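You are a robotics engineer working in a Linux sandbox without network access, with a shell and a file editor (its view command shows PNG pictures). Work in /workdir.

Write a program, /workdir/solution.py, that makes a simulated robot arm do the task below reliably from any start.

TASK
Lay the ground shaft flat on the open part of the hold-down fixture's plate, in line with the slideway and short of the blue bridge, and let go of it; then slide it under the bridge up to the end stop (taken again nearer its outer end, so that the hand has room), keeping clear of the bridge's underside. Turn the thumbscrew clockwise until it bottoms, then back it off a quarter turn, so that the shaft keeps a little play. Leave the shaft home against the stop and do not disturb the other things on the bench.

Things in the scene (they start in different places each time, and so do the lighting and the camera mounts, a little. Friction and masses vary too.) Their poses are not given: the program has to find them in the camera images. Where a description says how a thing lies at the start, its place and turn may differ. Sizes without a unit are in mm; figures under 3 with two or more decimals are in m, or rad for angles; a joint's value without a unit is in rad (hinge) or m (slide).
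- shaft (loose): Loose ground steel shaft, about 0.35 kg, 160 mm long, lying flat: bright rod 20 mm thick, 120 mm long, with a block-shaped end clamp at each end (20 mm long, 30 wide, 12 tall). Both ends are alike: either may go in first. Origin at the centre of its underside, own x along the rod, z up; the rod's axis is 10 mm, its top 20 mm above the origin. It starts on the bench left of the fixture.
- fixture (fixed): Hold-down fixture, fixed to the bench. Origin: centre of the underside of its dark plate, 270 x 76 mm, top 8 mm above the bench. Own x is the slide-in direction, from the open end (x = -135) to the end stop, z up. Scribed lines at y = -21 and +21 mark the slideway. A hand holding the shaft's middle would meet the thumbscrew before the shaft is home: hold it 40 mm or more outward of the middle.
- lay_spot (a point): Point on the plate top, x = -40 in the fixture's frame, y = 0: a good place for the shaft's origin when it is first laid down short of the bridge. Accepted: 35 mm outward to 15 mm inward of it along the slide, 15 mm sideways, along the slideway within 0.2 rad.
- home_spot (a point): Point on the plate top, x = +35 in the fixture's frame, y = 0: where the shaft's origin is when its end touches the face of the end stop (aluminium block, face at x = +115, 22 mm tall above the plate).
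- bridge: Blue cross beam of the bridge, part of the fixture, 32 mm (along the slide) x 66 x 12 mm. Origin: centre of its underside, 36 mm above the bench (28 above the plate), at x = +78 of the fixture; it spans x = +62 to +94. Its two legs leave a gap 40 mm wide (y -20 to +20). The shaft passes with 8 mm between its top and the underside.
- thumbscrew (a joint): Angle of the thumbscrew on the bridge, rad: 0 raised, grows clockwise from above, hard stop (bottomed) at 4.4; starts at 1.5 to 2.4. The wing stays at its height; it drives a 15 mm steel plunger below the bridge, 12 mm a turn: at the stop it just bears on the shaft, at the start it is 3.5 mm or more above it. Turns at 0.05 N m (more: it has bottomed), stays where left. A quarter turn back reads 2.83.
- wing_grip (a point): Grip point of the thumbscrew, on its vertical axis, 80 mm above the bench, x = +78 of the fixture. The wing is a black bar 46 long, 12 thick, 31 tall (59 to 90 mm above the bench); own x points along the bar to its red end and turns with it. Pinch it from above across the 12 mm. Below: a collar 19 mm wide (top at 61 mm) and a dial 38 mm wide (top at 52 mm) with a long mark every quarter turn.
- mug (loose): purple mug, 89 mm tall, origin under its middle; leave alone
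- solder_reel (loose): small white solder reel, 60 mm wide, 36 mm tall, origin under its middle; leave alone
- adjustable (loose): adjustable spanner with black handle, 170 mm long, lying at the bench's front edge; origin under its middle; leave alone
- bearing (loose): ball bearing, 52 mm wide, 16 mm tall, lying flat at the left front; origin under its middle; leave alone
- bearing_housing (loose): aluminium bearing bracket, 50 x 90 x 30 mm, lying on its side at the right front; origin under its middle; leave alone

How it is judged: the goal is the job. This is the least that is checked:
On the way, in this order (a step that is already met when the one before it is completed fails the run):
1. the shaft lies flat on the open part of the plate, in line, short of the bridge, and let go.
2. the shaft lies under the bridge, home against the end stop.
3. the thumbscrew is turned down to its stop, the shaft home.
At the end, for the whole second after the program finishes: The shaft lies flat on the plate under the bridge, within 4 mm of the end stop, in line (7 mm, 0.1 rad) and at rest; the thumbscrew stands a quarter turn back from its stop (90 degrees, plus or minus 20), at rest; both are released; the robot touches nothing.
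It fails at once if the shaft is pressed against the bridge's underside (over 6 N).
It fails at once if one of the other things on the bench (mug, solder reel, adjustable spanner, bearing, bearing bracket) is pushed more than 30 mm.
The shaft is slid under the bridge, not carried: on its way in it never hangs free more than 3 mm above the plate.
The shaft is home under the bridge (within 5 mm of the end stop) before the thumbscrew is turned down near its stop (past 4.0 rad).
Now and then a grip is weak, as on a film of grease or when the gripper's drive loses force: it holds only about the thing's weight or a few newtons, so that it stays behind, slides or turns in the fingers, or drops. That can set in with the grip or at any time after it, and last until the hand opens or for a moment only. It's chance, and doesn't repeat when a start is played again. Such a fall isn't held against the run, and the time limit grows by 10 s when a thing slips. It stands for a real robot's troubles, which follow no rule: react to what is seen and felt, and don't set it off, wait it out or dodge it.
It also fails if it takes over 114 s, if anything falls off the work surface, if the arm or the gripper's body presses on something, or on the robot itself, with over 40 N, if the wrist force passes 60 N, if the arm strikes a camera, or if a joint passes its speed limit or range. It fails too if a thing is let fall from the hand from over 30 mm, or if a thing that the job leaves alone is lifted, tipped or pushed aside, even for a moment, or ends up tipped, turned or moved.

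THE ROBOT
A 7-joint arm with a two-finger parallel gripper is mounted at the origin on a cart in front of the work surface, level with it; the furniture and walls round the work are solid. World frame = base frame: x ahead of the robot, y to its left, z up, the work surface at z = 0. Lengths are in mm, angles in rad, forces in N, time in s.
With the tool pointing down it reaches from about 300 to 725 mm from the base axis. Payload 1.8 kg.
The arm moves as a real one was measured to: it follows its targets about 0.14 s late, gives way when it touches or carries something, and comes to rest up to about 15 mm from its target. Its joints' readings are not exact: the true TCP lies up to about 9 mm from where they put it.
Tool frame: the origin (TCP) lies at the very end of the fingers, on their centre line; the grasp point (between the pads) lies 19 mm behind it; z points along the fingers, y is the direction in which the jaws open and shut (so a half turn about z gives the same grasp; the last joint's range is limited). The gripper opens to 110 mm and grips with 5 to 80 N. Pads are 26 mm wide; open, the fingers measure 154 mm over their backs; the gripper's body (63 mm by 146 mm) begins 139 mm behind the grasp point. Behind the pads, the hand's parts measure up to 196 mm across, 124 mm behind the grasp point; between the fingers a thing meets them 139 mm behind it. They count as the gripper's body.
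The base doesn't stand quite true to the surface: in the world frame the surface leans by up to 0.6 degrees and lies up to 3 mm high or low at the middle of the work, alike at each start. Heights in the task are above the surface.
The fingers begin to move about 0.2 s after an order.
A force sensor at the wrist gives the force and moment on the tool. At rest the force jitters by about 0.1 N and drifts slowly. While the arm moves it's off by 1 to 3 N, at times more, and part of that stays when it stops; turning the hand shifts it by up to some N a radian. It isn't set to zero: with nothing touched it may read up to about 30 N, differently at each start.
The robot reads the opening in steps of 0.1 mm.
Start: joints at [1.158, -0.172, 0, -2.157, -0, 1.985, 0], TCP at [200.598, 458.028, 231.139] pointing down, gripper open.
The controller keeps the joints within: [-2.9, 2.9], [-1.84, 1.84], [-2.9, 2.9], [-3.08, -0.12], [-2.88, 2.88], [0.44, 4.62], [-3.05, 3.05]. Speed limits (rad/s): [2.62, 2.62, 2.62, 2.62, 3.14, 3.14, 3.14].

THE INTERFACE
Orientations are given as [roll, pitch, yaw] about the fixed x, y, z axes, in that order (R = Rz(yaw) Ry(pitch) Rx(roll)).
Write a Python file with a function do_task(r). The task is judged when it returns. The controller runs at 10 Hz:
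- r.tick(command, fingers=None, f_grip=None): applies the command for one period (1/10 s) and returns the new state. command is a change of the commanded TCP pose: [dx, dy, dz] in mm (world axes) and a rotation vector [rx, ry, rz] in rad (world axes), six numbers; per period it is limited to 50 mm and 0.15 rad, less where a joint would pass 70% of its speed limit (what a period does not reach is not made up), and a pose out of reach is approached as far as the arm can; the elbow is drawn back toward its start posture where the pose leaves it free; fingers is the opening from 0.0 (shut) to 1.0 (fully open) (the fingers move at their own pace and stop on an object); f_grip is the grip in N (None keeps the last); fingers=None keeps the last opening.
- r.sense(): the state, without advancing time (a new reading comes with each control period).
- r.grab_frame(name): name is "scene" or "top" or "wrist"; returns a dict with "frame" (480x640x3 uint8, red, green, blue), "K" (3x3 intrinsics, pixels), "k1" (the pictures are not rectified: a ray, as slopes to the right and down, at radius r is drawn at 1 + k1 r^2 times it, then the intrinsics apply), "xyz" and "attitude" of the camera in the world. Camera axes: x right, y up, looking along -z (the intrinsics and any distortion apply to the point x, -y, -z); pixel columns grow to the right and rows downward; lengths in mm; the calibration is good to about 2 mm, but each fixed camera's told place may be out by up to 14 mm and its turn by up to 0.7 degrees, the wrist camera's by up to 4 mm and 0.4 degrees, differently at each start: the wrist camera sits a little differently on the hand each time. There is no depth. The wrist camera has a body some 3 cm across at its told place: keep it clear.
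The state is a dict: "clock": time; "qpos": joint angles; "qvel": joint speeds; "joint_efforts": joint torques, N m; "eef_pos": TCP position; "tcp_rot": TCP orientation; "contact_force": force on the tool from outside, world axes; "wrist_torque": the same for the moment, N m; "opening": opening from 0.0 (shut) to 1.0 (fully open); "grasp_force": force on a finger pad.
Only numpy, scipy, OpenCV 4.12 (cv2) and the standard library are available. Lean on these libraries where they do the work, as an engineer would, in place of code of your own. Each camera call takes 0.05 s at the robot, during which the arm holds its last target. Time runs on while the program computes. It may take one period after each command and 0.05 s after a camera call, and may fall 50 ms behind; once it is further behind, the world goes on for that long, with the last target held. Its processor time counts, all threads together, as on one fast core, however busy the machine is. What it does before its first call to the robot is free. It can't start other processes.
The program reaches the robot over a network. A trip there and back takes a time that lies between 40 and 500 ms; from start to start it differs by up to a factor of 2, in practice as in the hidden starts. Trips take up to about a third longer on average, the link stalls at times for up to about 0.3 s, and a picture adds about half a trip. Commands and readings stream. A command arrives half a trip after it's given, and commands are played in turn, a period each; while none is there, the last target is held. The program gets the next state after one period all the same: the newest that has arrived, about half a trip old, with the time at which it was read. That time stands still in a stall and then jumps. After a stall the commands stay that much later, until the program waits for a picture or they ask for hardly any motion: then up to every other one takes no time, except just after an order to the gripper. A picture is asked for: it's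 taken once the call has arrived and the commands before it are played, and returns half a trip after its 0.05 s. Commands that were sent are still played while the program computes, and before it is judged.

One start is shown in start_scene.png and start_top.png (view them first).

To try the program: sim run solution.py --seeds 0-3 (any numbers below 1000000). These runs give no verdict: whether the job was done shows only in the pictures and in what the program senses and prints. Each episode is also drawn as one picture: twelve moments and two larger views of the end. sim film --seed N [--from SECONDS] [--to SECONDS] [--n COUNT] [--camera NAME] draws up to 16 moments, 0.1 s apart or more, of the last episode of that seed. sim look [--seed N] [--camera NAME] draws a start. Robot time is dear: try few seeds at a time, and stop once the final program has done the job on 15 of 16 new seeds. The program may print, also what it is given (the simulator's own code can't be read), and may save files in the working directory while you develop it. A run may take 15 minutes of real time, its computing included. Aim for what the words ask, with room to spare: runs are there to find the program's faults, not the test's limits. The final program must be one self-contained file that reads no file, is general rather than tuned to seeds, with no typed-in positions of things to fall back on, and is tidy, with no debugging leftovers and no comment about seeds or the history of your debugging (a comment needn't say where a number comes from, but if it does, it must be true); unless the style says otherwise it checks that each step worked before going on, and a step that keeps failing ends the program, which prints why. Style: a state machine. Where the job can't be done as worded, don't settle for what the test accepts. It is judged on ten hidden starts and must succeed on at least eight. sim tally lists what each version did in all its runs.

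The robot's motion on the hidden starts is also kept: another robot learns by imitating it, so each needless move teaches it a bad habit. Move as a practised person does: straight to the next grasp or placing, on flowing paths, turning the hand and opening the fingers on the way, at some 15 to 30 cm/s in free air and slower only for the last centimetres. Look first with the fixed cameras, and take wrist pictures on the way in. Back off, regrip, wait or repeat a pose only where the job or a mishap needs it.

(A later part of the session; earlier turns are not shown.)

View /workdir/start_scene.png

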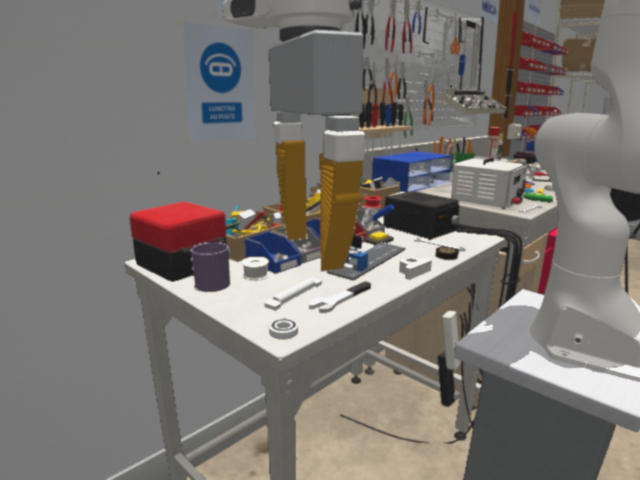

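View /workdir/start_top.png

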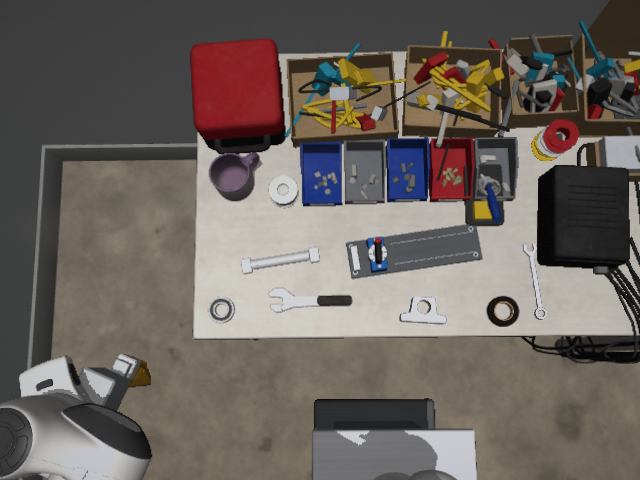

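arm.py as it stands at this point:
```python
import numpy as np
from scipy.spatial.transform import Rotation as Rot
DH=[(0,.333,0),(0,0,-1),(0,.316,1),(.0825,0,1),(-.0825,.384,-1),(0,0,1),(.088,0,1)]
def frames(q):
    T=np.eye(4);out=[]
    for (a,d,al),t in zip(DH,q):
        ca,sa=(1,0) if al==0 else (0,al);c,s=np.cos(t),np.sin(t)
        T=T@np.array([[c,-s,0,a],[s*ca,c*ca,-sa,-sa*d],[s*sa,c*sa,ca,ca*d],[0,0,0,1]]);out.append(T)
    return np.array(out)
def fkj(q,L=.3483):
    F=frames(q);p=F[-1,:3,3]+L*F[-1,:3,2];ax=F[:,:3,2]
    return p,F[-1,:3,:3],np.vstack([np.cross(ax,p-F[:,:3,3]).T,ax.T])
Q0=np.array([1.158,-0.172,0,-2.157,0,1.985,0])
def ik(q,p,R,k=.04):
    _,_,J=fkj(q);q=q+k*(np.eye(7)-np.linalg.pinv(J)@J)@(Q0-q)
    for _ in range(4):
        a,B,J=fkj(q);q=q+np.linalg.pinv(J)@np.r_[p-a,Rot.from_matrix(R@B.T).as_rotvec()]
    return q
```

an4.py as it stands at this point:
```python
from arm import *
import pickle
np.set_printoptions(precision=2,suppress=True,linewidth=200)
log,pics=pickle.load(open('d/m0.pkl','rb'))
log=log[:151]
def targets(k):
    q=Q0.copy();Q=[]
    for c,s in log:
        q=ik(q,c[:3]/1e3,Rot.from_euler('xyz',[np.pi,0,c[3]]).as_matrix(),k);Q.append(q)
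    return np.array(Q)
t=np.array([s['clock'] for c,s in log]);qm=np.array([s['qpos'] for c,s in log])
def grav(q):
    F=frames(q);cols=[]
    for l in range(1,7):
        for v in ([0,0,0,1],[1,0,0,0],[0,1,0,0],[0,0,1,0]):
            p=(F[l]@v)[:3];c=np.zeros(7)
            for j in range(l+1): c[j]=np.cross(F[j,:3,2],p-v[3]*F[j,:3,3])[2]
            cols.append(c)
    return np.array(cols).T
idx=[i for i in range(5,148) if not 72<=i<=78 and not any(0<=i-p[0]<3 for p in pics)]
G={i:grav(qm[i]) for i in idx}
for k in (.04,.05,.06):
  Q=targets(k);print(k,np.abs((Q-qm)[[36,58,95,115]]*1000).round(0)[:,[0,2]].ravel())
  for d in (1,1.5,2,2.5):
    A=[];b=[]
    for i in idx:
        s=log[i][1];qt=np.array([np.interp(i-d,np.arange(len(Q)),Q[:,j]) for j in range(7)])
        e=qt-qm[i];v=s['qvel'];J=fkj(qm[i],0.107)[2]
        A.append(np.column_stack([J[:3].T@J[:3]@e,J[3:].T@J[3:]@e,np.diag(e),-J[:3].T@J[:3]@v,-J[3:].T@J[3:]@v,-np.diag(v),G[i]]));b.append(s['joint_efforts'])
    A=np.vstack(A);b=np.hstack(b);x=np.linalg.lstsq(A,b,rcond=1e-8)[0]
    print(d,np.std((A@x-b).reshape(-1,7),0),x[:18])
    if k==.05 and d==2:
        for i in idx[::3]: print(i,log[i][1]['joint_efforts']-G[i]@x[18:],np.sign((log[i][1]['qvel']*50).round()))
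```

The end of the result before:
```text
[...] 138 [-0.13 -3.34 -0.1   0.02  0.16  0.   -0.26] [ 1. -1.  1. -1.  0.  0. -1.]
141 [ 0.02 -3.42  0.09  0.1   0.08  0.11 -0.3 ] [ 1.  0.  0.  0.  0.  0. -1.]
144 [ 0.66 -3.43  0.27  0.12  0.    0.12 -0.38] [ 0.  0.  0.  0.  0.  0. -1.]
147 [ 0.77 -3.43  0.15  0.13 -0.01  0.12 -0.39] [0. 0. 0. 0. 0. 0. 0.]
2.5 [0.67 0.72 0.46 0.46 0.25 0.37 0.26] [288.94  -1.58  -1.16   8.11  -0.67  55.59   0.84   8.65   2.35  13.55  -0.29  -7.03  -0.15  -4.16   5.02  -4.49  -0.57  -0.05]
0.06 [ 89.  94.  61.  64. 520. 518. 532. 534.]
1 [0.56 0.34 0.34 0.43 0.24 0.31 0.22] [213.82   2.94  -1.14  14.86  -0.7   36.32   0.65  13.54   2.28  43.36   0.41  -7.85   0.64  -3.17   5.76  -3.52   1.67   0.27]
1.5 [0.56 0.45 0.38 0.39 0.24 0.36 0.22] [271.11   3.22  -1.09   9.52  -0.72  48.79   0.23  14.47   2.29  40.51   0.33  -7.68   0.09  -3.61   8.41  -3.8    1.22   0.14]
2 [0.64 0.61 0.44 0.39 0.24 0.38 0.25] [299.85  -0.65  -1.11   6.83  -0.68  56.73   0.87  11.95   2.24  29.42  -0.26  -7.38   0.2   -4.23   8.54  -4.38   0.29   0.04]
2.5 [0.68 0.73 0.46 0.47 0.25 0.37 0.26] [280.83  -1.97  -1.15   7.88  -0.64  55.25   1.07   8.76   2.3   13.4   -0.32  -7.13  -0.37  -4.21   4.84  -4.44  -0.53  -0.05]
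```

```bash
cd /workdir; sed -i 's/@(Q0-q)/@((Q0-q)*np.array([0,W,1,W,W,W,0]))/; s/^Q0=/W=1\nQ0=/' arm.py; sed -i 's/for k in (.04,.05,.06)/for k in (.06,.08,.1)/; s/if k==.05 and d==2/if k==.1 and d==1.5/;s/(1,1.5,2,2.5)/(0.5,1,1.5,2)/' an4.py; python3 an4.py
```

```text
0.06 [14. 11.  4.  1.  3.  0.  3.  1.]
0.5 [0.6  0.38 0.4  0.43 0.17 0.14 0.19] [215.64   1.26 -15.    21.41 -22.08   9.17  19.16  15.22   6.61  53.3    0.2  -11.25  -0.27  -7.29  -3.18   1.6    2.56   1.42]
1 [0.53 0.3  0.45 0.34 0.14 0.09 0.13] [311.66   5.89 -13.98  21.57 -24.69  11.9   22.75  21.03   9.03  60.81   1.13 -10.2    0.75  -7.24  -0.98   2.17   3.19   1.55]
1.5 [0.45 0.21 0.51 0.22 0.12 0.07 0.07] [423.95  13.17 -12.05  22.04 -27.12  14.37  26.97  25.13   8.86  60.77   2.    -9.14   2.03  -7.08   0.79   2.07   2.85   1.03]
2 [0.52 0.24 0.58 0.17 0.12 0.11 0.14] [539.87  10.8  -11.78  25.94 -24.92  16.96  34.21  24.69   7.97  50.26   1.09  -8.43   4.69  -7.05   2.48   1.02   1.49   0.51]
0.08 [71. 67. 51. 48. 59. 55. 47. 43.]
0.5 [0.3  0.29 0.16 0.32 0.1  0.16 0.2 ] [135.75   1.12  32.58  33.02  24.58  20.62  24.7   12.11   6.2   20.38   0.12  10.28   5.62   8.81   2.37   3.13   1.36   1.37]
1 [0.24 0.18 0.15 0.2  0.06 0.11 0.15] [229.87   5.89  30.26  32.39  27.37  23.37  27.76  18.48   9.15  30.65   1.1    8.13   5.87   8.07   4.15   3.54   2.26   1.61]
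1.5 [0.15 0.09 0.17 0.09 0.04 0.04 0.08] [347.66  14.27  26.26  30.57  30.14  25.36  30.93  23.96   9.29  35.55   2.15   5.43   5.99   6.38   5.33   3.15   2.32   1.13]
2 [0.25 0.2  0.3  0.19 0.08 0.06 0.14] [486.76  14.49  21.95  29.63  31.85  26.72  34.68  25.83   7.56  31.62   1.49   2.76   7.34   3.41   6.43   1.52   1.34   0.47]
0.1 [114. 111.  80.  77.  94.  90.  70.  66.]
0.5 [0.35 0.28 0.18 0.3  0.11 0.15 0.22] [145.84   1.75  18.5   32.13  14.22  21.01  24.7   12.34   4.95  20.84   0.26   8.04   5.65   7.35   2.95   3.2    1.36   1.08]
1 [0.29 0.18 0.18 0.2  0.09 0.1  0.17] [236.92   6.67  16.91  32.07  15.42  23.87  25.65  18.46   7.86  30.6    1.24   6.41   5.97   6.64   4.67   3.01   2.21   1.37]
1.5 [0.21 0.09 0.21 0.09 0.1  0.04 0.1 ] [350.78  14.78  14.59  30.88  16.62  25.89  26.24  23.54   8.84  34.99   2.22   4.41   6.14   5.24   5.74   2.08   2.21   1.07]
5 [-1.01 -0.2  -0.36 -0.76 -0.43  0.34 -0.45] [ 0.  0. -1. -1.  0.  0. -1.]
8 [-1.8  -1.46 -0.71 -0.79 -0.72  0.36 -0.44] [-1.  0. -1. -1. -1.  1. -1.]
11 [-1.37 -1.66 -0.24 -0.57 -0.67  0.35 -0.39] [-1.  0. -1. -1. -1.  1. -1.]
14 [-0.75  1.29  0.47 -0.4  -0.5   0.39 -0.32] [-1.  1. -1. -1. -1.  1. -1.]
17 [-0.41  1.21  0.77  0.53  0.5   0.29 -0.28] [-1.  1. -1.  0.  0.  1. -1.]
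20 [-0.2   0.13  0.79  1.61  0.78  0.35 -0.26] [-1.  1. -1.  1.  1.  1. -1.]
23 [-0.23 -0.46  1.9   1.15  0.59  0.29 -0.29] [-1.  1.  1.  1.  1.  1. -1.]
29 [-1.16 -0.03  0.92  1.19  0.26  0.28 -0.37] [-1.  0.  1.  0.  0.  0.  0.]
32 [-1.14 -0.05  0.92  1.18  0.17  0.28 -0.35] [-1.  0.  1.  0.  0.  0.  0.]
35 [-1.13 -0.07  0.91  1.19  0.09  0.29 -0.32] [-1.  0.  1.  0.  0.  0.  0.]
41 [-1.14  1.76  0.95 -0.84  0.18  0.3  -0.32] [-1.  1.  1.  0.  0.  1.  0.]
44 [-1.13  0.49  0.92 -0.88  0.48  0.29 -0.4 ] [-1.  1.  1. -1.  1.  1. -1.]
47 [-1.18 -1.6   0.84  0.18  0.35  0.4  -0.39] [-1.  1.  1.  0.  0.  1.  0.]
50 [-1.13 -0.79  0.96 -0.07  0.19  0.32 -0.37] [-1.  0.  1.  0.  0.  0.  0.]
53 [-1.14 -0.82  0.93 -0.05  0.08  0.32 -0.34] [-1.  0.  1.  0.  0.  0.  0.]
56 [-1.14 -0.85  0.93 -0.02 -0.01  0.32 -0.31] [-1.  0.  1.  0.  0.  0.  0.]
62 [-1.51 -1.14  0.59 -0.09 -0.08  0.3  -0.13] [-1.  0.  1.  0.  0.  0.  0.]
65 [-1.86 -2.99 -0.66 -0.83  0.12  0.04  0.42] [-1.  0.  0.  0.  0.  0.  1.]
68 [-1.93 -3.46 -0.97 -0.8  -0.12 -0.43  0.38] [-1. -1. -1. -1.  0. -1.  1.]
71 [-1.48 -2.65 -0.48 -0.78 -0.65 -0.39  0.36] [-1. -1. -1. -1.  0. -1.  1.]
81 [-0.88 -2.    0.37  1.03 -0.54 -0.36  0.35] [-1.  0.  0.  1.  0. -1.  1.]
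87 [-1.62 -2.05  0.47  1.21 -0.33 -0.33  0.38] [-1.  0.  1.  0.  0.  0.  0.]
90 [-1.55 -2.02  0.5   1.18 -0.27 -0.34  0.35] [-1.  0.  1.  0.  0.  0.  0.]
93 [-1.56 -2.02  0.49  1.18 -0.22 -0.34  0.34] [-1.  0.  1.  0.  0.  0.  0.]
99 [-1.6  -0.32  0.51 -0.26 -0.1  -0.13  0.31] [-1.  0.  1.  0.  0.  0.  0.]
102 [-1.5   1.81  0.54 -1.21  0.24  0.31  0.22] [-1.  1.  1. -1.  0.  1.  0.]
105 [-1.62 -0.93  0.43  0.2   0.49  0.42  0.17] [-1.  1.  1. -1.  0.  1.  0.]
108 [-1.6  -0.66  0.44  0.1   0.39  0.41  0.16] [-1.  0.  1.  0.  0.  0.  0.]
111 [-1.58 -0.64  0.46  0.07  0.37  0.36  0.17] [-1.  0.  1.  0.  0.  0.  0.]
114 [-1.59 -0.65  0.46  0.07  0.34  0.36  0.18] [-1.  0.  1.  0.  0.  0.  0.]
120 [-1.6  -3.89  0.43  2.04  0.2  -0.31  0.22] [-1. -1.  1.  1.  0. -1.  0.]
123 [-1.59 -3.17  0.47  1.36  0.02 -0.32  0.25] [-1. -1.  1.  1.  0. -1.  0.]
126 [-1.54 -0.39  0.55  0.02  0.02 -0.43  0.25] [-1. -1.  1.  1.  0. -1.  0.]
129 [-0.86 -1.45  1.13  0.41 -0.21 -0.34 -0.48] [ 0.  0.  1.  0.  0.  0. -1.]
132 [ 1.17 -1.94  1.1  -0.3  -0.03 -0.35 -0.43] [ 0.  0.  1.  0.  0.  0. -1.]
135 [ 0.9  -2.67  0.72 -0.75  0.16 -0.36 -0.34] [ 1.  0.  1. -1.  0.  0. -1.]
138 [-0.13 -2.58 -0.2  -0.64  0.23 -0.33 -0.26] [ 1. -1.  1. -1.  0.  0. -1.]
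141 [ 0.02 -2.53 -0.02 -0.68  0.1  -0.34 -0.3 ] [ 1.  0.  0.  0.  0.  0. -1.]
144 [ 0.66 -2.53  0.17 -0.68  0.   -0.34 -0.38] [ 0.  0.  0.  0.  0.  0. -1.]
147 [ 0.77 -2.53  0.05 -0.67 -0.01 -0.34 -0.39] [0. 0. 0. 0. 0. 0. 0.]
2 [0.28 0.21 0.34 0.2  0.13 0.06 0.14] [483.84  14.29  12.19  30.76  17.26  27.32  26.89  24.73   7.8   30.66   1.46   2.34   7.48   2.83   6.71   0.15   1.16   0.5 ]
```

```bash
cd /workdir; cat > armsim.py <<'E'
from arm import *
KQ=np.array([40,30,50,25,35,25,10.]);DQ=np.array([4,6,5,5,3,2,1.])
KX=np.array([400]*3+[15]*3);DX=np.array([37]*3+[2]*3)
MASS=[5,.65,3.2,3.6,1.2,1.7,2.]
COM=[(0,0,-.05),(0,-.03,0),(.03,.04,-.07),(-.05,.1,.03),(-.01,.04,-.04),(.06,-.01,-.01),(0,0,.14)]
def mass(q):
    F=frames(q);M=np.eye(7)*.1
    for l in range(7):
        p=(F[l]@[*COM[l],1])[:3];Jv=np.zeros((3,7));Jw=np.zeros((3,7))
        Jv[:,:l+1]=np.cross(F[:l+1,:3,2],p-F[:l+1,:3,3]).T;Jw[:,:l+1]=F[:l+1,:3,2].T
        M+=MASS[l]*Jv.T@Jv+.012*Jw.T@Jw
    return M
class Plant:
    def __init__(s,f,b,q=Q0): s.f=np.array(f);s.b=np.array(b);s.q=q.copy();s.v=np.zeros(7);s.qt=q.copy();s.load=0
    def period(s,qt,n=5):
        J=fkj(s.q,.107)[2];K=J.T@(KX[:,None]*J)+np.diag(KQ);D=J.T@(DX[:,None]*J)+np.diag(DQ);M=mass(s.q);h=.1/n;A=M/h+D+h*K;out=[]
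        for i in range(n):
            rhs=M@s.v/h+K@(s.qt+(qt-s.qt)*(i+1)/n-s.q)-s.b-J[2]*s.load;v=s.v.copy()
            for _ in range(8):
                for j in range(7):
                    t=rhs[j]-A[j]@v+A[j,j]*v[j];v[j]=np.sign(t)*max(abs(t)-s.f[j],0)/A[j,j]
            s.v=v;s.q=s.q+h*v;out.append(s.q)
        s.qt=qt;return out
if __name__=='__main__':
    import pickle
    from scipy.optimize import least_squares
    np.set_printoptions(precision=2,suppress=True,linewidth=200)
    log,pics=pickle.load(open('d/m0.pkl','rb'));log=log[:151];pi=[p[0] for p in pics]
    q=Q0.copy();Q=[];idx=[]
    for i,(c,s) in enumerate(log):
        if i in pi and i: Q+= [q]*3
        q=ik(q,c[:3]/1e3,Rot.from_euler('xyz',[np.pi,0,c[3]]).as_matrix(),.062);Q.append(q);idx.append(len(Q))
    use=[i for i in range(5,150) if not 72<=i<=80]
    def res(x):
        P=Plant(x[:7],np.r_[0,x[7],0,x[8],0,x[9],0]);tr=np.array([a for q in Q for a in P.period(q)]);r=[]
        for i in use:
            t=(idx[i]-x[10])*5-1;q=np.array([np.interp(t,np.arange(len(tr)),tr[:,j]) for j in range(7)])
            p,R,_=fkj(q);s=log[i][1]
            r.append(np.r_[p*1e3-s['eef_pos'],200*Rot.from_matrix(R@Rot.from_euler('xyz',s['tcp_rot']).as_matrix().T).as_rotvec()])
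        return np.ravel(r)
    o=least_squares(res,[1.3,1.4,.7,.95,.6,.34,.33,-1.2,.25,.01,1.5],diff_step=.03,loss='soft_l1',max_nfev=15)
    print(o.x);r=o.fun.reshape(-1,6);print(r.std(0));print(r[::6])
E
time python3 armsim.py; for s in 1 2 3 4 5 6; do sim look --seed $s --camera wrist; done
```

```text
[ 1.18  1.35  0.39  0.92  1.    0.35  0.42 -1.23  0.35 -0.01  1.66]
[0.6  0.65 0.64 0.24 0.16 0.66]
[[-1.41  0.89  0.75  0.2  -0.22 -1.01]
 [ 0.02 -0.29 -0.08  0.36  0.36 -0.35]
 [ 0.81 -0.74 -1.38  0.06  0.42  0.35]
 [-0.25  0.33 -0.23 -0.17  0.04  0.16]
 [-0.1   0.33 -0.14 -0.21 -0.04  0.03]
 [-0.08  0.32 -0.14 -0.24 -0.06  0.04]
 [-0.1   0.16 -0.75 -0.39  0.01  0.04]
 [-0.18  0.5   0.92  0.03 -0.33 -0.1 ]
 [-0.53  0.34  0.55 -0.1  -0.11 -0.09]
 [-0.55  0.41  0.47 -0.03 -0.09 -0.1 ]
 [-0.44 -0.1   0.45  0.01 -0.05  0.14]
 [-1.37  0.97 -0.36  0.32  0.06  1.03]
 [ 0.27 -0.21 -0.    0.34 -0.03 -0.3 ]
 [ 0.29 -0.12  0.01  0.35 -0.03 -0.26]
 [ 0.3  -0.08  0.03  0.36 -0.04 -0.25]
 [ 0.47 -0.77 -1.16 -0.06 -0.02 -0.32]
 [ 0.03 -0.8   0.32 -0.2  -0.06 -0.3 ]
 [ 0.03 -0.78  0.29 -0.17 -0.06 -0.31]
 [-0.05 -0.58 -0.02 -0.09 -0.33 -0.31]
 [-0.16 -0.08 -1.14  0.33  0.25 -0.25]
 [ 0.13  0.79 -0.92  0.29  0.16 -1.93]
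 [-0.06 -0.3   0.23  0.26 -0.14  0.88]
 [-0.05 -0.42  0.16  0.25 -0.11  0.08]]
picture: /workdir/pics/look_8.png
picture: /workdir/pics/look_9.png
picture: /workdir/pics/look_10.png
picture: /workdir/pics/look_11.png
picture: /workdir/pics/look_12.png
picture: /workdir/pics/look_13.png

real	0m25.045s
user	0m25.387s
sys	0m0.096s
```

```bash
cd /workdir; python3 -c "
import cv2,numpy as np
im=[cv2.imread(f'pics/look_{i}.png') for i in range(7,14)]
g=lambda i:cv2.resize((255*(i[235:345,190:460]/255.)**.6).astype('u1'),None,fx=3.4,fy=3.4,interpolation=cv2.INTER_CUBIC)
im=[g(i) for i in im[1:]]
cv2.imwrite('m.png',np.vstack([np.hstack(im[i:i+2]) for i in (0,2,4)]))
a=cv2.imread('pics/look_7.png');print(a[275,228:250]);print(a[300,200])
"
```

View /workdir/m.png

```text
[[ 14  40  57]
 [ 14  40  57]
 [ 16  41  58]
 [ 15  42  58]
 [ 15  42  57]
 [ 14  39  57]
 [ 14  40  57]
 [ 15  41  58]
 [ 16  42  58]
 [ 14  41  58]
 [ 13  40  56]
 [ 17  42  58]
 [ 30  52  66]
 [ 56  75  86]
 [ 76  95 103]
 [ 85 103 111]
 [ 87 106 114]
 [ 87 106 114]
 [ 87 107 114]
 [ 88 106 115]
 [ 85 104 113]
 [ 84 103 110]]
[17 49 69]
```

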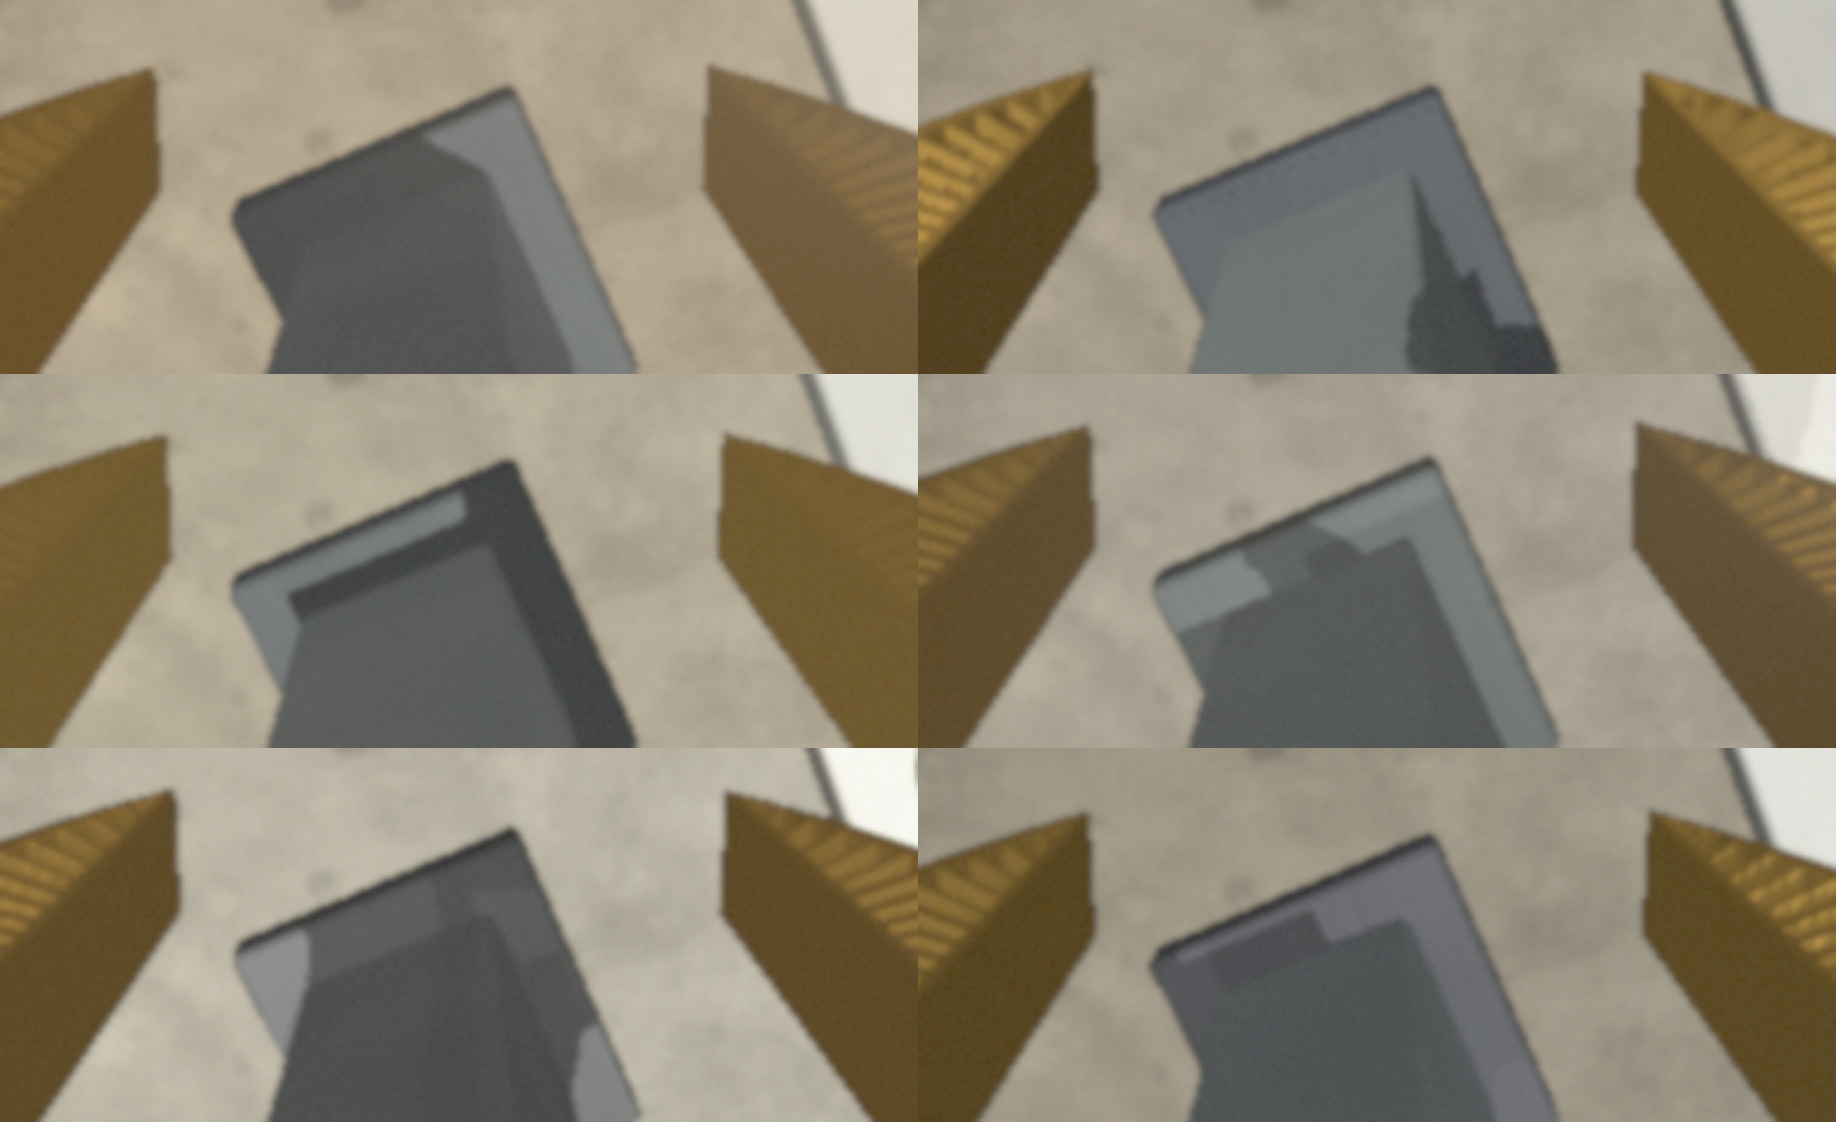

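```bash
cd /workdir; mkdir -p src; cat > src/b_arm.py <<'E'
# ---------------------------------------------------------------------------- motion

PERIOD = 0.1
TURN_SPEED = 1.3                            # peak rate of the hand's yaw, rad/s
WRIST_RANGE = 2.92                          # the part of the last joint's range that is used
TCP_BEYOND_WRIST, FLANGE_BEYOND_WRIST = 0.3483, 0.107       # m
LINKS = [(0, .333, 0), (0, 0, -1), (0, .316, 1), (.0825, 0, 1),
         (-.0825, .384, -1), (0, 0, 1), (.088, 0, 1)]       # modified DH: a, d, quarter turns
# A spring-and-dry-friction model of the arm that matches its logged motion (SI units).
JOINT_STIFFNESS = np.diag([40., 30, 50, 25, 35, 25, 10])
FLANGE_STIFFNESS = np.diag([400., 400, 400, 15, 15, 15])
JOINT_FRICTION = np.array([1.2, 1.35, 0.5, 0.92, 0.6, 0.35, 0.36])
TO_SI = np.array([1e-3, 1e-3, 1e-3, 1, 1, 1])


def jacobians(qpos):
    """The Jacobians of the TCP and of the flange."""
    frame, axes, origins = np.eye(4), [], []
    for (a, d, twist), angle in zip(LINKS, qpos):
        c, s, ct = np.cos(angle), np.sin(angle), 1 - abs(twist)
        frame = frame @ [[c, -s, 0, a], [s * ct, c * ct, -twist, -twist * d],
                         [s * twist, c * twist, ct, ct * d], [0, 0, 0, 1]]
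        axes.append(frame[:3, 2])
        origins.append(frame[:3, 3])
    axes, origins = np.array(axes), np.array(origins)
    return [np.vstack([np.cross(axes, origins[-1] + reach * axes[-1] - origins).T, axes.T])
            for reach in (TCP_BEYOND_WRIST, FLANGE_BEYOND_WRIST)]


def pointing_down(yaw):
    return Rotation.from_euler("xyz", [np.pi, 0, yaw])


def ease(t):
    """Rises smoothly from 0 to 1 as t does; its peak slope is pi / 2."""
    return 0.5 - 0.5 * np.cos(np.pi * np.clip(t, 0, 1))


class Arm:
    """Leads the hand, pointing down, along paths of poses [x, y, z, yaw].

    The arm is soft and its joints stick, so each command is the wanted pose plus an offset
    that takes over most of the friction and the load, plus an integrated trim.
    """

    def __init__(self, robot):
        self.robot = robot
        self.state = robot.sense()
        self.target = np.r_[self.state["eef_pos"], self.state["tcp_rot"][2]]
        self.history = deque([self.target] * 7, maxlen=7)
        self.sent = (self.target[:3], pointing_down(self.target[3]))
        self.offset, self.trim = np.zeros(6), np.zeros(6)
        self.load = 0.0                     # weight carried, N
        self.trimmed = np.ones(6)           # zero on the axes that a contact holds
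        self.fingers = self.grip = None

    @property
    def pose(self):
        yaw = self.target[3] + wrap(self.state["tcp_rot"][2] - self.target[3])
        return np.r_[self.state["eef_pos"], yaw]

    @property
    def gap(self):
        return self.state["opening"] * FULL_GAP

    @property
    def force(self):
        return np.asarray(self.state["contact_force"])

    @property
    def twist(self):
        return self.state["wrist_torque"][2]

    def set_gap(self, gap, grip=None):
        self.fingers, self.grip = gap / FULL_GAP, grip

    def tracking_error(self):
        """From the hand to the nearest of the targets old enough to have taken effect."""
        past = np.array(self.history)[:5]
        path = np.concatenate([np.linspace(a, b, 16) for a, b in zip(past, past[1:])])
        near = path[np.argmin(np.linalg.norm((path - self.pose) * [1, 1, 1, 150], axis=1))]
        turn = pointing_down(near[3]) * Rotation.from_euler("xyz", self.state["tcp_rot"]).inv()
        return np.r_[near[:3] - self.pose[:3], turn.as_rotvec()]

    def step(self, target):
        """One control period toward the target."""
        tcp, flange = jacobians(self.state["qpos"])
        error = self.tracking_error()
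        ahead = np.insert(target - self.target, 3, [0, 0])
        wanted = np.linalg.pinv(tcp) @ ((error + LEAD * ahead) * TO_SI)
        torque = ALPHA * JOINT_FRICTION * np.clip(wanted / EPS, -1, 1) + self.load * tcp[2]
        stiffness = JOINT_STIFFNESS + flange.T @ FLANGE_STIFFNESS @ flange
        self.offset += LP * (tcp @ np.linalg.solve(stiffness, torque) / TO_SI - self.offset)
        bound = np.array([3, 3, 3, .01, .01, .01])
        self.trim += KI * self.trimmed * np.clip(error, -bound, bound)
        self.trim = np.clip(self.trim, -4 * bound, 4 * bound)

        extra = self.offset + self.trim
        place = target[:3] + extra[:3]
        turn = (Rotation.from_rotvec(extra[3:]) * pointing_down(target[3]) * self.sent[1].inv()).as_rotvec()
        turn *= min(1, 0.149 / max(np.linalg.norm(turn), 1e-9))
        self.state = self.robot.tick(np.r_[place - self.sent[0], turn], self.fingers, self.grip)
        self.sent = (place, Rotation.from_rotvec(turn) * self.sent[1])
        self.fingers = self.grip = None
        self.target = np.array(target, float)
        self.history.append(self.target)

    def move(self, *legs, until=None):
        """Flow through legs of (pose, peak speed), each begun before the last has ended.

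        Returns True if `until` cut the move short.
        """
        start, last, plan, end, span = self.target, self.target, [], 0.0, 0.0
        for pose, speed in legs:
            change, last = np.asarray(pose) - last, np.asarray(pose)
            length = np.linalg.norm(change[:3])
            time = max(np.pi / 2 * max(length / speed, abs(change[3]) / TURN_SPEED),
                       np.sqrt(length / 200), 0.3)
            begin = end - 0.5 * min(span, time)
            plan.append((change, begin, time))
            end, span = begin + time, time
        for now in np.arange(1, np.ceil(end / PERIOD) + 1) * PERIOD:
            self.step(start + sum(change * ease((now - begin) / time) for change, begin, time in plan))
            if until and until():
                return True
        return False

    def creep(self, rate, seconds, until):
        """Advance at a steady rate until the condition holds; False if it never does."""
        for _ in range(round(seconds / PERIOD)):
            if until():
                return True
            self.step(self.target + np.asarray(rate) * PERIOD)
        return until()

    def hold(self, seconds, until=lambda: False):
        return self.creep(np.zeros(4), seconds, until)

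    def arrived(self, within):
        return np.linalg.norm((self.pose - self.target) * [1, 1, 1, 100]) < within

    def relax(self):
        """Stop pushing: take the place where the hand is as the target."""
        self.target = self.pose
        self.history.extend([self.target] * 7)


E
cat > tune.py <<'E'
import numpy as np,sys,itertools
from collections import deque
from scipy.spatial.transform import Rotation
from armsim import *
from multiprocessing import Pool
FULL_GAP=110
wrap=lambda a:(a+np.pi)%(2*np.pi)-np.pi
exec(open('src/b_arm.py').read())
class Fake:
    def __init__(s,seed):
        g=np.random.default_rng(seed)
        s.P=Plant(np.array([1.2,1.35,.5,.92,.8,.35,.38])*g.uniform(.75,1.25,7),np.r_[0,-1.2,0,.35,0,0,0]*g.uniform(-.5,1.3));s.d=g.integers(6,14)
        s.p,s.R,_=fkj(Q0);s.q=Q0.copy();s.tr=[Q0]*20
    def sense(s):
        q=s.tr[-1-s.d];p,R,_=fkj(q);return dict(qpos=q,eef_pos=p*1e3,tcp_rot=Rot.from_matrix(R).as_euler('xyz'))
    def tick(s,c,f=None,g=None):
        s.p=s.p+c[:3]/1e3;s.R=Rot.from_rotvec(c[3:]).as_matrix()@s.R;s.q=ik(s.q,s.p,s.R,.062);s.tr+=s.P.period(s.q);return s.sense()
def ep(seed):
    g=np.random.default_rng(seed+99);r=Fake(seed);a=Arm(r);out=[]
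    S=np.r_[g.uniform(430,540),g.uniform(180,360),90,g.uniform(.2,2.9)];ph=np.pi/2+g.uniform(-.25,.25);F=np.r_[g.uniform(470,540),g.uniform(-110,-20),0,ph];u=np.r_[np.cos(ph),np.sin(ph),0,0];Z=np.r_[0,0,1,0.]
    def e():
        d=a.pose-a.target;return np.r_[d[:3],d[3]*100,100*np.hypot(wrap(a.state['tcp_rot'][0]-np.pi),a.state['tcp_rot'][1])]
    a.move((S,280));a.hold(.3);S=S+np.r_[g.uniform(-15,15,2),0,0]
    a.move((S-50*Z,150),(S-86*Z,60));a.hold(.5);out.append(e());a.hold(.5)
    r.P.load=a.load=3.4
    a.move((S+35*Z,200),(F+125*Z,280),(F+65*Z,150));a.hold(.3);a.move((F+12*Z,80));a.hold(.4);out.append(e())
    r.P.load=a.load=0;a.hold(.5);a.move((F+12*Z-44*u,100));a.hold(.3);F=F+np.r_[g.uniform(-2,2,3),0];a.hold(0.1);a.move((F+12*Z-44*u,100));a.hold(.4);out.append(e());a.hold(.4)
    L=[]
    def rec():
        d=a.pose-a.target;n=np.r_[-u[1],u[0]];L.append([d[:2]@n,d[2],d[:2]@n+124*d[3]])
    a.move((F+12*Z+31*u,60),until=rec);L=np.abs(L).max(0);a.hold(.5);out.append(np.r_[L,e()[3:]])
    a.move((F+105*Z+31*u,200),(F+105*Z+118*u+[0,0,0,1.2],200),(F+69*Z+118*u+[0,0,0,1.2],100));a.hold(.4);out.append(e())
    return out
def run(p):
    globals().update(zip(('ALPHA','EPS','LEAD','LP','KI'),p))
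    o=np.array([ep(s) for s in range(10)]);return p,np.sqrt((o**2).mean(0)),np.abs(o).max(0)
if __name__=='__main__':
    np.set_printoptions(precision=1,suppress=True,linewidth=220)
    for p,m,x in Pool(4).imap(run,eval(sys.argv[1])): print(p,'%.2f'%np.sqrt((m**2).mean()),*m,'| max',x[0,2].round(1),x[3,:3])
E
export OMP_NUM_THREADS=1; time python3 tune.py "[(0,.004,1,.6,0),(0,.004,1,.6,.12)]+list(itertools.product((.6,.85),(.002,.005),(1,3),(.6,),(.05,.12)))"
```

```text
(0, 0.004, 1, 0.6, 0) 2.87 [4.1 2.4 3.5 0.8 1. ] [2.1 0.6 3.7 0.6 1.4] [4.2 2.8 3.9 0.9 0.7] [5.4 4.7 5.1 0.6 1.6] [3.  1.1 3.2 2.1 1.2] | max 5.7 [6.5 6.9 7.5]
(0, 0.004, 1, 0.6, 0.12) 2.71 [1.3 1.7 1.4 0.5 0.5] [1.8 0.4 3.4 0.7 0.6] [1.6 2.5 1.  0.3 0.8] [6.1 4.8 6.  0.1 0.8] [5.1 2.  4.3 1.9 1.1] | max 2.2 [8.2 7.7 8.1]
(0.6, 0.002, 1, 0.6, 0.05) 1.50 [1.1 1.1 1.2 0.3 0.3] [1.6 0.4 1.1 0.2 0.6] [0.9 1.  1.2 0.1 0.5] [3.3 3.  3.  0.1 0.5] [3.1 1.  1.7 1.  0.8] | max 2.2 [4.3 5.2 3.9]
(0.6, 0.002, 1, 0.6, 0.12) 1.56 [1.  1.5 1.4 0.4 0.4] [1.7 0.5 1.6 0.2 0.5] [0.8 1.  1.1 0.2 0.4] [3.2 2.7 2.9 0.1 0.2] [3.4 1.4 2.2 0.7 0.7] | max 2.6 [4.3 5.1 4.3]
(0.6, 0.002, 3, 0.6, 0.05) 1.46 [0.8 1.3 0.8 0.3 0.3] [1.7 0.4 0.8 0.2 0.5] [1.  0.9 1.3 0.2 0.5] [3.2 2.9 3.  0.1 0.5] [3.2 1.2 1.1 1.  0.8] | max 1.5 [4.4 5.1 4. ]
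(0.6, 0.002, 3, 0.6, 0.12) 1.46 [0.4 1.8 0.5 0.3 0.4] [1.  0.7 1.3 0.1 0.4] [0.7 0.9 1.4 0.3 0.4] [3.2 2.8 2.9 0.1 0.3] [3.2 1.6 1.5 0.6 0.8] | max 1.4 [4.1 5.2 3.9]
(0.6, 0.005, 1, 0.6, 0.05) 1.60 [1.3 1.  1.3 0.3 0.4] [1.2 0.5 1.4 0.2 0.6] [0.9 1.7 1.2 0.1 0.5] [3.6 3.1 3.3 0.2 0.6] [3.1 1.  1.8 1.1 0.8] | max 2.4 [4.5 5.2 4. ]
(0.6, 0.005, 1, 0.6, 0.12) 1.72 [1.1 1.6 1.5 0.4 0.5] [1.4 0.5 1.8 0.1 0.5] [0.9 1.6 1.4 0.2 0.5] [3.7 2.8 3.3 0.1 0.3] [3.7 1.6 2.4 0.8 0.8] | max 2.8 [4.6 5.2 4.4]
(0.6, 0.005, 3, 0.6, 0.05) 1.53 [1.1 1.3 0.9 0.3 0.4] [1.5 0.4 0.8 0.2 0.5] [1.  1.6 1.3 0.2 0.5] [3.5 3.1 3.2 0.1 0.6] [3.  1.  1.1 1.  0.8] | max 1.6 [4.7 5.2 4. ]
(0.6, 0.005, 3, 0.6, 0.12) 1.56 [0.6 1.9 0.5 0.3 0.5] [0.8 0.6 1.5 0.1 0.4] [1.1 1.6 1.2 0.4 0.5] [3.6 2.8 3.4 0.1 0.3] [3.1 1.7 1.4 0.6 0.8] | max 1.4 [4.8 5.2 4.7]
(0.85, 0.002, 1, 0.6, 0.05) 1.25 [1.1 1.  1.  0.3 0.4] [1.7 1.1 0.9 0.3 0.6] [0.9 1.  1.  0.4 0.3] [2.5 1.8 2.4 0.1 0.3] [3.  1.2 1.  0.5 0.7] | max 2.1 [3.2 3.7 3.2]
(0.85, 0.002, 1, 0.6, 0.12) 1.37 [1.  1.6 1.  0.4 0.4] [1.8 1.5 1.  0.4 0.6] [0.7 1.2 1.1 0.5 0.3] [2.2 1.8 2.2 0.1 0.1] [3.5 1.4 2.  0.3 0.6] | max 1.8 [3.4 3.5 3.2]
(0.85, 0.002, 3, 0.6, 0.05) 1.20 [0.6 1.2 1.1 0.3 0.3] [1.4 0.9 1.2 0.2 0.4] [1.  0.5 0.9 0.3 0.4] [2.4 1.7 2.3 0.1 0.2] [2.6 1.5 1.5 0.5 0.7] | max 2.6 [3.3 3.6 3.3]
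(0.85, 0.002, 3, 0.6, 0.12) 1.18 [0.8 2.  0.8 0.3 0.3] [1.1 1.1 1.  0.2 0.4] [0.7 1.  0.8 0.4 0.2] [2.1 1.8 2.  0.1 0.1] [2.4 1.7 1.7 0.3 0.7] | max 1.5 [3.3 3.6 3.1]
(0.85, 0.005, 1, 0.6, 0.05) 1.36 [1.4 1.1 0.9 0.4 0.4] [1.8 0.6 1.  0.2 0.7] [0.9 1.4 1.3 0.2 0.4] [2.8 2.  2.7 0.1 0.4] [3.  1.1 1.3 0.6 0.6] | max 1.8 [3.9 4.1 3.4]
(0.85, 0.005, 1, 0.6, 0.12) 1.43 [1.3 1.6 1.3 0.3 0.4] [1.7 0.5 1.1 0.2 0.6] [0.8 1.2 1.7 0.3 0.3] [2.6 2.  2.5 0.2 0.2] [3.4 1.6 1.6 0.4 0.6] | max 2.6 [4.1 3.7 3.9]
(0.85, 0.005, 3, 0.6, 0.05) 1.24 [0.9 1.4 1.1 0.4 0.4] [1.3 0.6 1.  0.2 0.4] [1.2 1.3 1.  0.2 0.4] [2.7 1.8 2.6 0.1 0.4] [2.4 1.2 1.2 0.6 0.7] | max 2.4 [3.9 3.8 3.3]
(0.85, 0.005, 3, 0.6, 0.12) 1.23 [0.9 1.7 0.6 0.3 0.4] [1.2 0.7 0.9 0.1 0.3] [1.  1.3 0.8 0.4 0.3] [2.5 1.9 2.4 0.1 0.3] [2.3 1.7 1.4 0.2 0.7] | max 1.1 [4.1 3.5 4. ]

real	0m27.587s
user	1m41.385s
sys	0m0.119s
```

```bash
cd /workdir; export OMP_NUM_THREADS=1; time python3 tune.py "list(itertools.product((.85,1.),(.001,.002,.004),(3,8),(.6,1),(.07,)))"
```

```text
(0.85, 0.001, 3, 0.6, 0.07) 1.21 [0.5 1.3 0.9 0.3 0.3] [1.4 0.9 1.2 0.2 0.4] [0.8 0.8 0.8 0.3 0.3] [2.3 1.8 2.2 0.1 0.2] [2.6 2.  1.6 0.5 0.7] | max 2.1 [3.2 3.8 3.3]
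(0.85, 0.001, 3, 1, 0.07) 1.13 [0.5 1.1 0.8 0.4 0.3] [1.1 0.6 1.  0.2 0.4] [0.6 1.2 0.7 0.4 0.3] [2.1 1.8 1.9 0.1 0.2] [2.6 1.7 1.5 0.4 0.9] | max 1.9 [3.2 3.8 3.4]
(0.85, 0.001, 8, 0.6, 0.07) 1.26 [0.4 1.4 0.9 0.3 0.3] [1.3 0.7 1.2 0.2 0.4] [0.8 0.8 0.8 0.3 0.3] [2.2 1.8 2.1 0.1 0.2] [2.9 2.2 1.9 0.6 0.7] | max 1.9 [3.2 3.9 3.2]
(0.85, 0.001, 8, 1, 0.07) 1.20 [0.4 1.2 0.8 0.3 0.3] [1.1 0.7 1.  0.2 0.4] [0.7 1.1 0.6 0.3 0.3] [2.2 1.8 2.  0.1 0.2] [2.7 2.3 1.6 0.5 0.8] | max 1.8 [3.2 3.8 3.3]
(0.85, 0.002, 3, 0.6, 0.07) 1.19 [0.6 1.4 1.  0.3 0.3] [1.3 0.9 1.1 0.3 0.4] [0.9 0.6 0.8 0.3 0.3] [2.3 1.8 2.2 0.1 0.2] [2.6 1.7 1.6 0.4 0.7] | max 2.1 [3.2 3.9 3.2]
(0.85, 0.002, 3, 1, 0.07) 1.13 [0.6 1.1 0.8 0.4 0.3] [1.2 0.9 0.9 0.3 0.4] [0.7 0.9 0.6 0.3 0.3] [2.2 1.8 2.  0.1 0.2] [2.6 1.5 1.5 0.4 0.8] | max 2.0 [3.2 3.8 3.4]
(0.85, 0.002, 8, 0.6, 0.07) 1.25 [0.5 1.4 0.9 0.3 0.3] [1.3 0.7 1.2 0.2 0.4] [0.9 0.6 0.9 0.3 0.3] [2.2 1.8 2.1 0.1 0.2] [2.9 2.  1.9 0.6 0.7] | max 1.9 [3.3 3.9 3.2]
(0.85, 0.002, 8, 1, 0.07) 1.19 [0.5 1.2 0.8 0.3 0.3] [1.2 0.7 1.  0.3 0.4] [0.8 1.1 0.6 0.3 0.3] [2.2 1.8 2.  0.1 0.2] [2.7 2.1 1.6 0.5 0.8] | max 1.8 [3.4 3.8 3.2]
(0.85, 0.004, 3, 0.6, 0.07) 1.22 [0.7 1.6 1.  0.3 0.3] [1.3 0.7 1.  0.2 0.4] [1.1 1.1 0.9 0.3 0.4] [2.6 1.8 2.4 0.1 0.3] [2.4 1.4 1.3 0.5 0.7] | max 2.2 [3.9 3.9 3.4]
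(0.85, 0.004, 3, 1, 0.07) 1.16 [0.7 1.5 0.8 0.3 0.3] [1.2 1.  0.8 0.3 0.4] [0.9 0.6 0.8 0.2 0.4] [2.4 1.9 2.3 0.1 0.3] [2.5 1.4 1.1 0.5 0.8] | max 1.9 [3.7 3.8 3.2]
(0.85, 0.004, 8, 0.6, 0.07) 1.27 [0.6 1.6 0.9 0.3 0.3] [1.2 0.8 1.1 0.3 0.3] [1.1 0.8 0.9 0.3 0.3] [2.5 1.9 2.3 0.1 0.3] [2.9 1.7 1.8 0.6 0.7] | max 1.9 [3.8 3.9 3.4]
(0.85, 0.004, 8, 1, 0.07) 1.20 [0.8 1.5 0.8 0.3 0.3] [1.1 0.9 0.9 0.3 0.4] [1.  0.6 0.8 0.2 0.4] [2.3 1.8 2.1 0.1 0.3] [2.8 1.9 1.4 0.5 0.8] | max 1.8 [3.6 3.8 3.1]
(1.0, 0.001, 3, 0.6, 0.07) 1.21 [0.8 1.8 1.2 0.4 0.3] [0.9 1.4 1.6 0.4 0.4] [0.5 1.7 0.8 0.5 0.2] [1.9 1.2 1.7 0.1 0.1] [2.1 2.1 2.  0.2 0.6] | max 2.4 [3.1 2.3 3.1]
(1.0, 0.001, 3, 1, 0.07) 1.09 [0.8 1.4 1.  0.4 0.3] [0.9 1.5 1.3 0.4 0.4] [0.3 1.8 0.6 0.4 0.2] [1.7 1.2 1.6 0.1 0.1] [1.8 1.6 1.8 0.3 0.7] | max 1.8 [2.9 2.2 2.7]
(1.0, 0.001, 8, 0.6, 0.07) 1.20 [0.7 1.5 1.2 0.3 0.3] [1.  1.  1.7 0.2 0.3] [0.6 1.  0.8 0.3 0.2] [1.7 1.2 1.5 0.1 0.1] [2.3 2.5 2.4 0.5 0.6] | max 2.2 [2.8 2.2 2.5]
(1.0, 0.001, 8, 1, 0.07) 1.07 [0.7 1.  0.9 0.4 0.3] [0.8 0.7 1.3 0.4 0.3] [0.5 1.6 0.6 0.4 0.2] [1.6 1.2 1.4 0.1 0.1] [1.8 2.3 2.  0.3 0.7] | max 1.9 [2.8 2.1 2.6]
(1.0, 0.002, 3, 0.6, 0.07) 1.19 [0.8 1.7 1.3 0.4 0.3] [1.1 1.4 1.6 0.3 0.4] [0.5 1.4 0.8 0.4 0.2] [1.9 1.3 1.8 0.1 0.1] [2.1 1.8 2.  0.2 0.6] | max 2.6 [2.9 2.3 3. ]
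(1.0, 0.002, 3, 1, 0.07) 1.06 [0.7 1.4 1.1 0.4 0.3] [1.  1.5 1.3 0.4 0.4] [0.3 1.6 0.5 0.4 0.2] [1.7 1.2 1.5 0.1 0.1] [1.8 1.5 1.7 0.3 0.7] | max 2.3 [2.6 2.2 2.5]
(1.0, 0.002, 8, 0.6, 0.07) 1.20 [0.7 1.6 1.2 0.3 0.3] [1.  1.1 1.7 0.3 0.3] [0.6 0.9 0.8 0.4 0.2] [1.8 1.3 1.7 0.1 0.1] [2.3 2.2 2.4 0.4 0.6] | max 2.5 [2.8 2.4 2.6]
(1.0, 0.002, 8, 1, 0.07) 1.08 [0.7 1.3 1.  0.4 0.3] [0.8 1.1 1.3 0.4 0.3] [0.5 1.5 0.6 0.3 0.2] [1.6 1.2 1.5 0.1 0.1] [1.8 2.2 2.  0.3 0.7] | max 2.1 [2.7 2.2 2.6]
(1.0, 0.004, 3, 0.6, 0.07) 1.12 [0.9 1.6 1.4 0.3 0.3] [1.  1.  1.4 0.3 0.3] [0.8 1.1 0.7 0.4 0.2] [2.  1.4 1.8 0.1 0.2] [1.9 1.4 1.9 0.2 0.6] | max 2.8 [2.9 2.4 2.7]
(1.0, 0.004, 3, 1, 0.07) 1.02 [0.9 1.5 1.1 0.3 0.3] [1.  1.4 1.1 0.4 0.4] [0.7 0.6 0.6 0.3 0.3] [1.7 1.4 1.7 0.1 0.2] [1.9 1.4 1.4 0.3 0.7] | max 2.3 [2.9 2.4 2.7]
(1.0, 0.004, 8, 0.6, 0.07) 1.21 [0.9 1.7 1.2 0.4 0.3] [0.9 1.1 1.7 0.3 0.3] [0.8 0.8 0.6 0.4 0.3] [2.  1.4 1.9 0.1 0.2] [2.2 1.9 2.4 0.4 0.6] | max 2.6 [2.8 2.6 2.8]
(1.0, 0.004, 8, 1, 0.07) 1.08 [1.  1.7 1.1 0.4 0.3] [1.  1.2 1.3 0.4 0.3] [0.7 0.8 0.6 0.3 0.3] [1.7 1.4 1.5 0.1 0.2] [1.9 2.  1.6 0.3 0.6] | max 2.2 [2.7 2.5 2.6]

real	0m38.247s
user	2m21.659s
sys	0m0.114s
```

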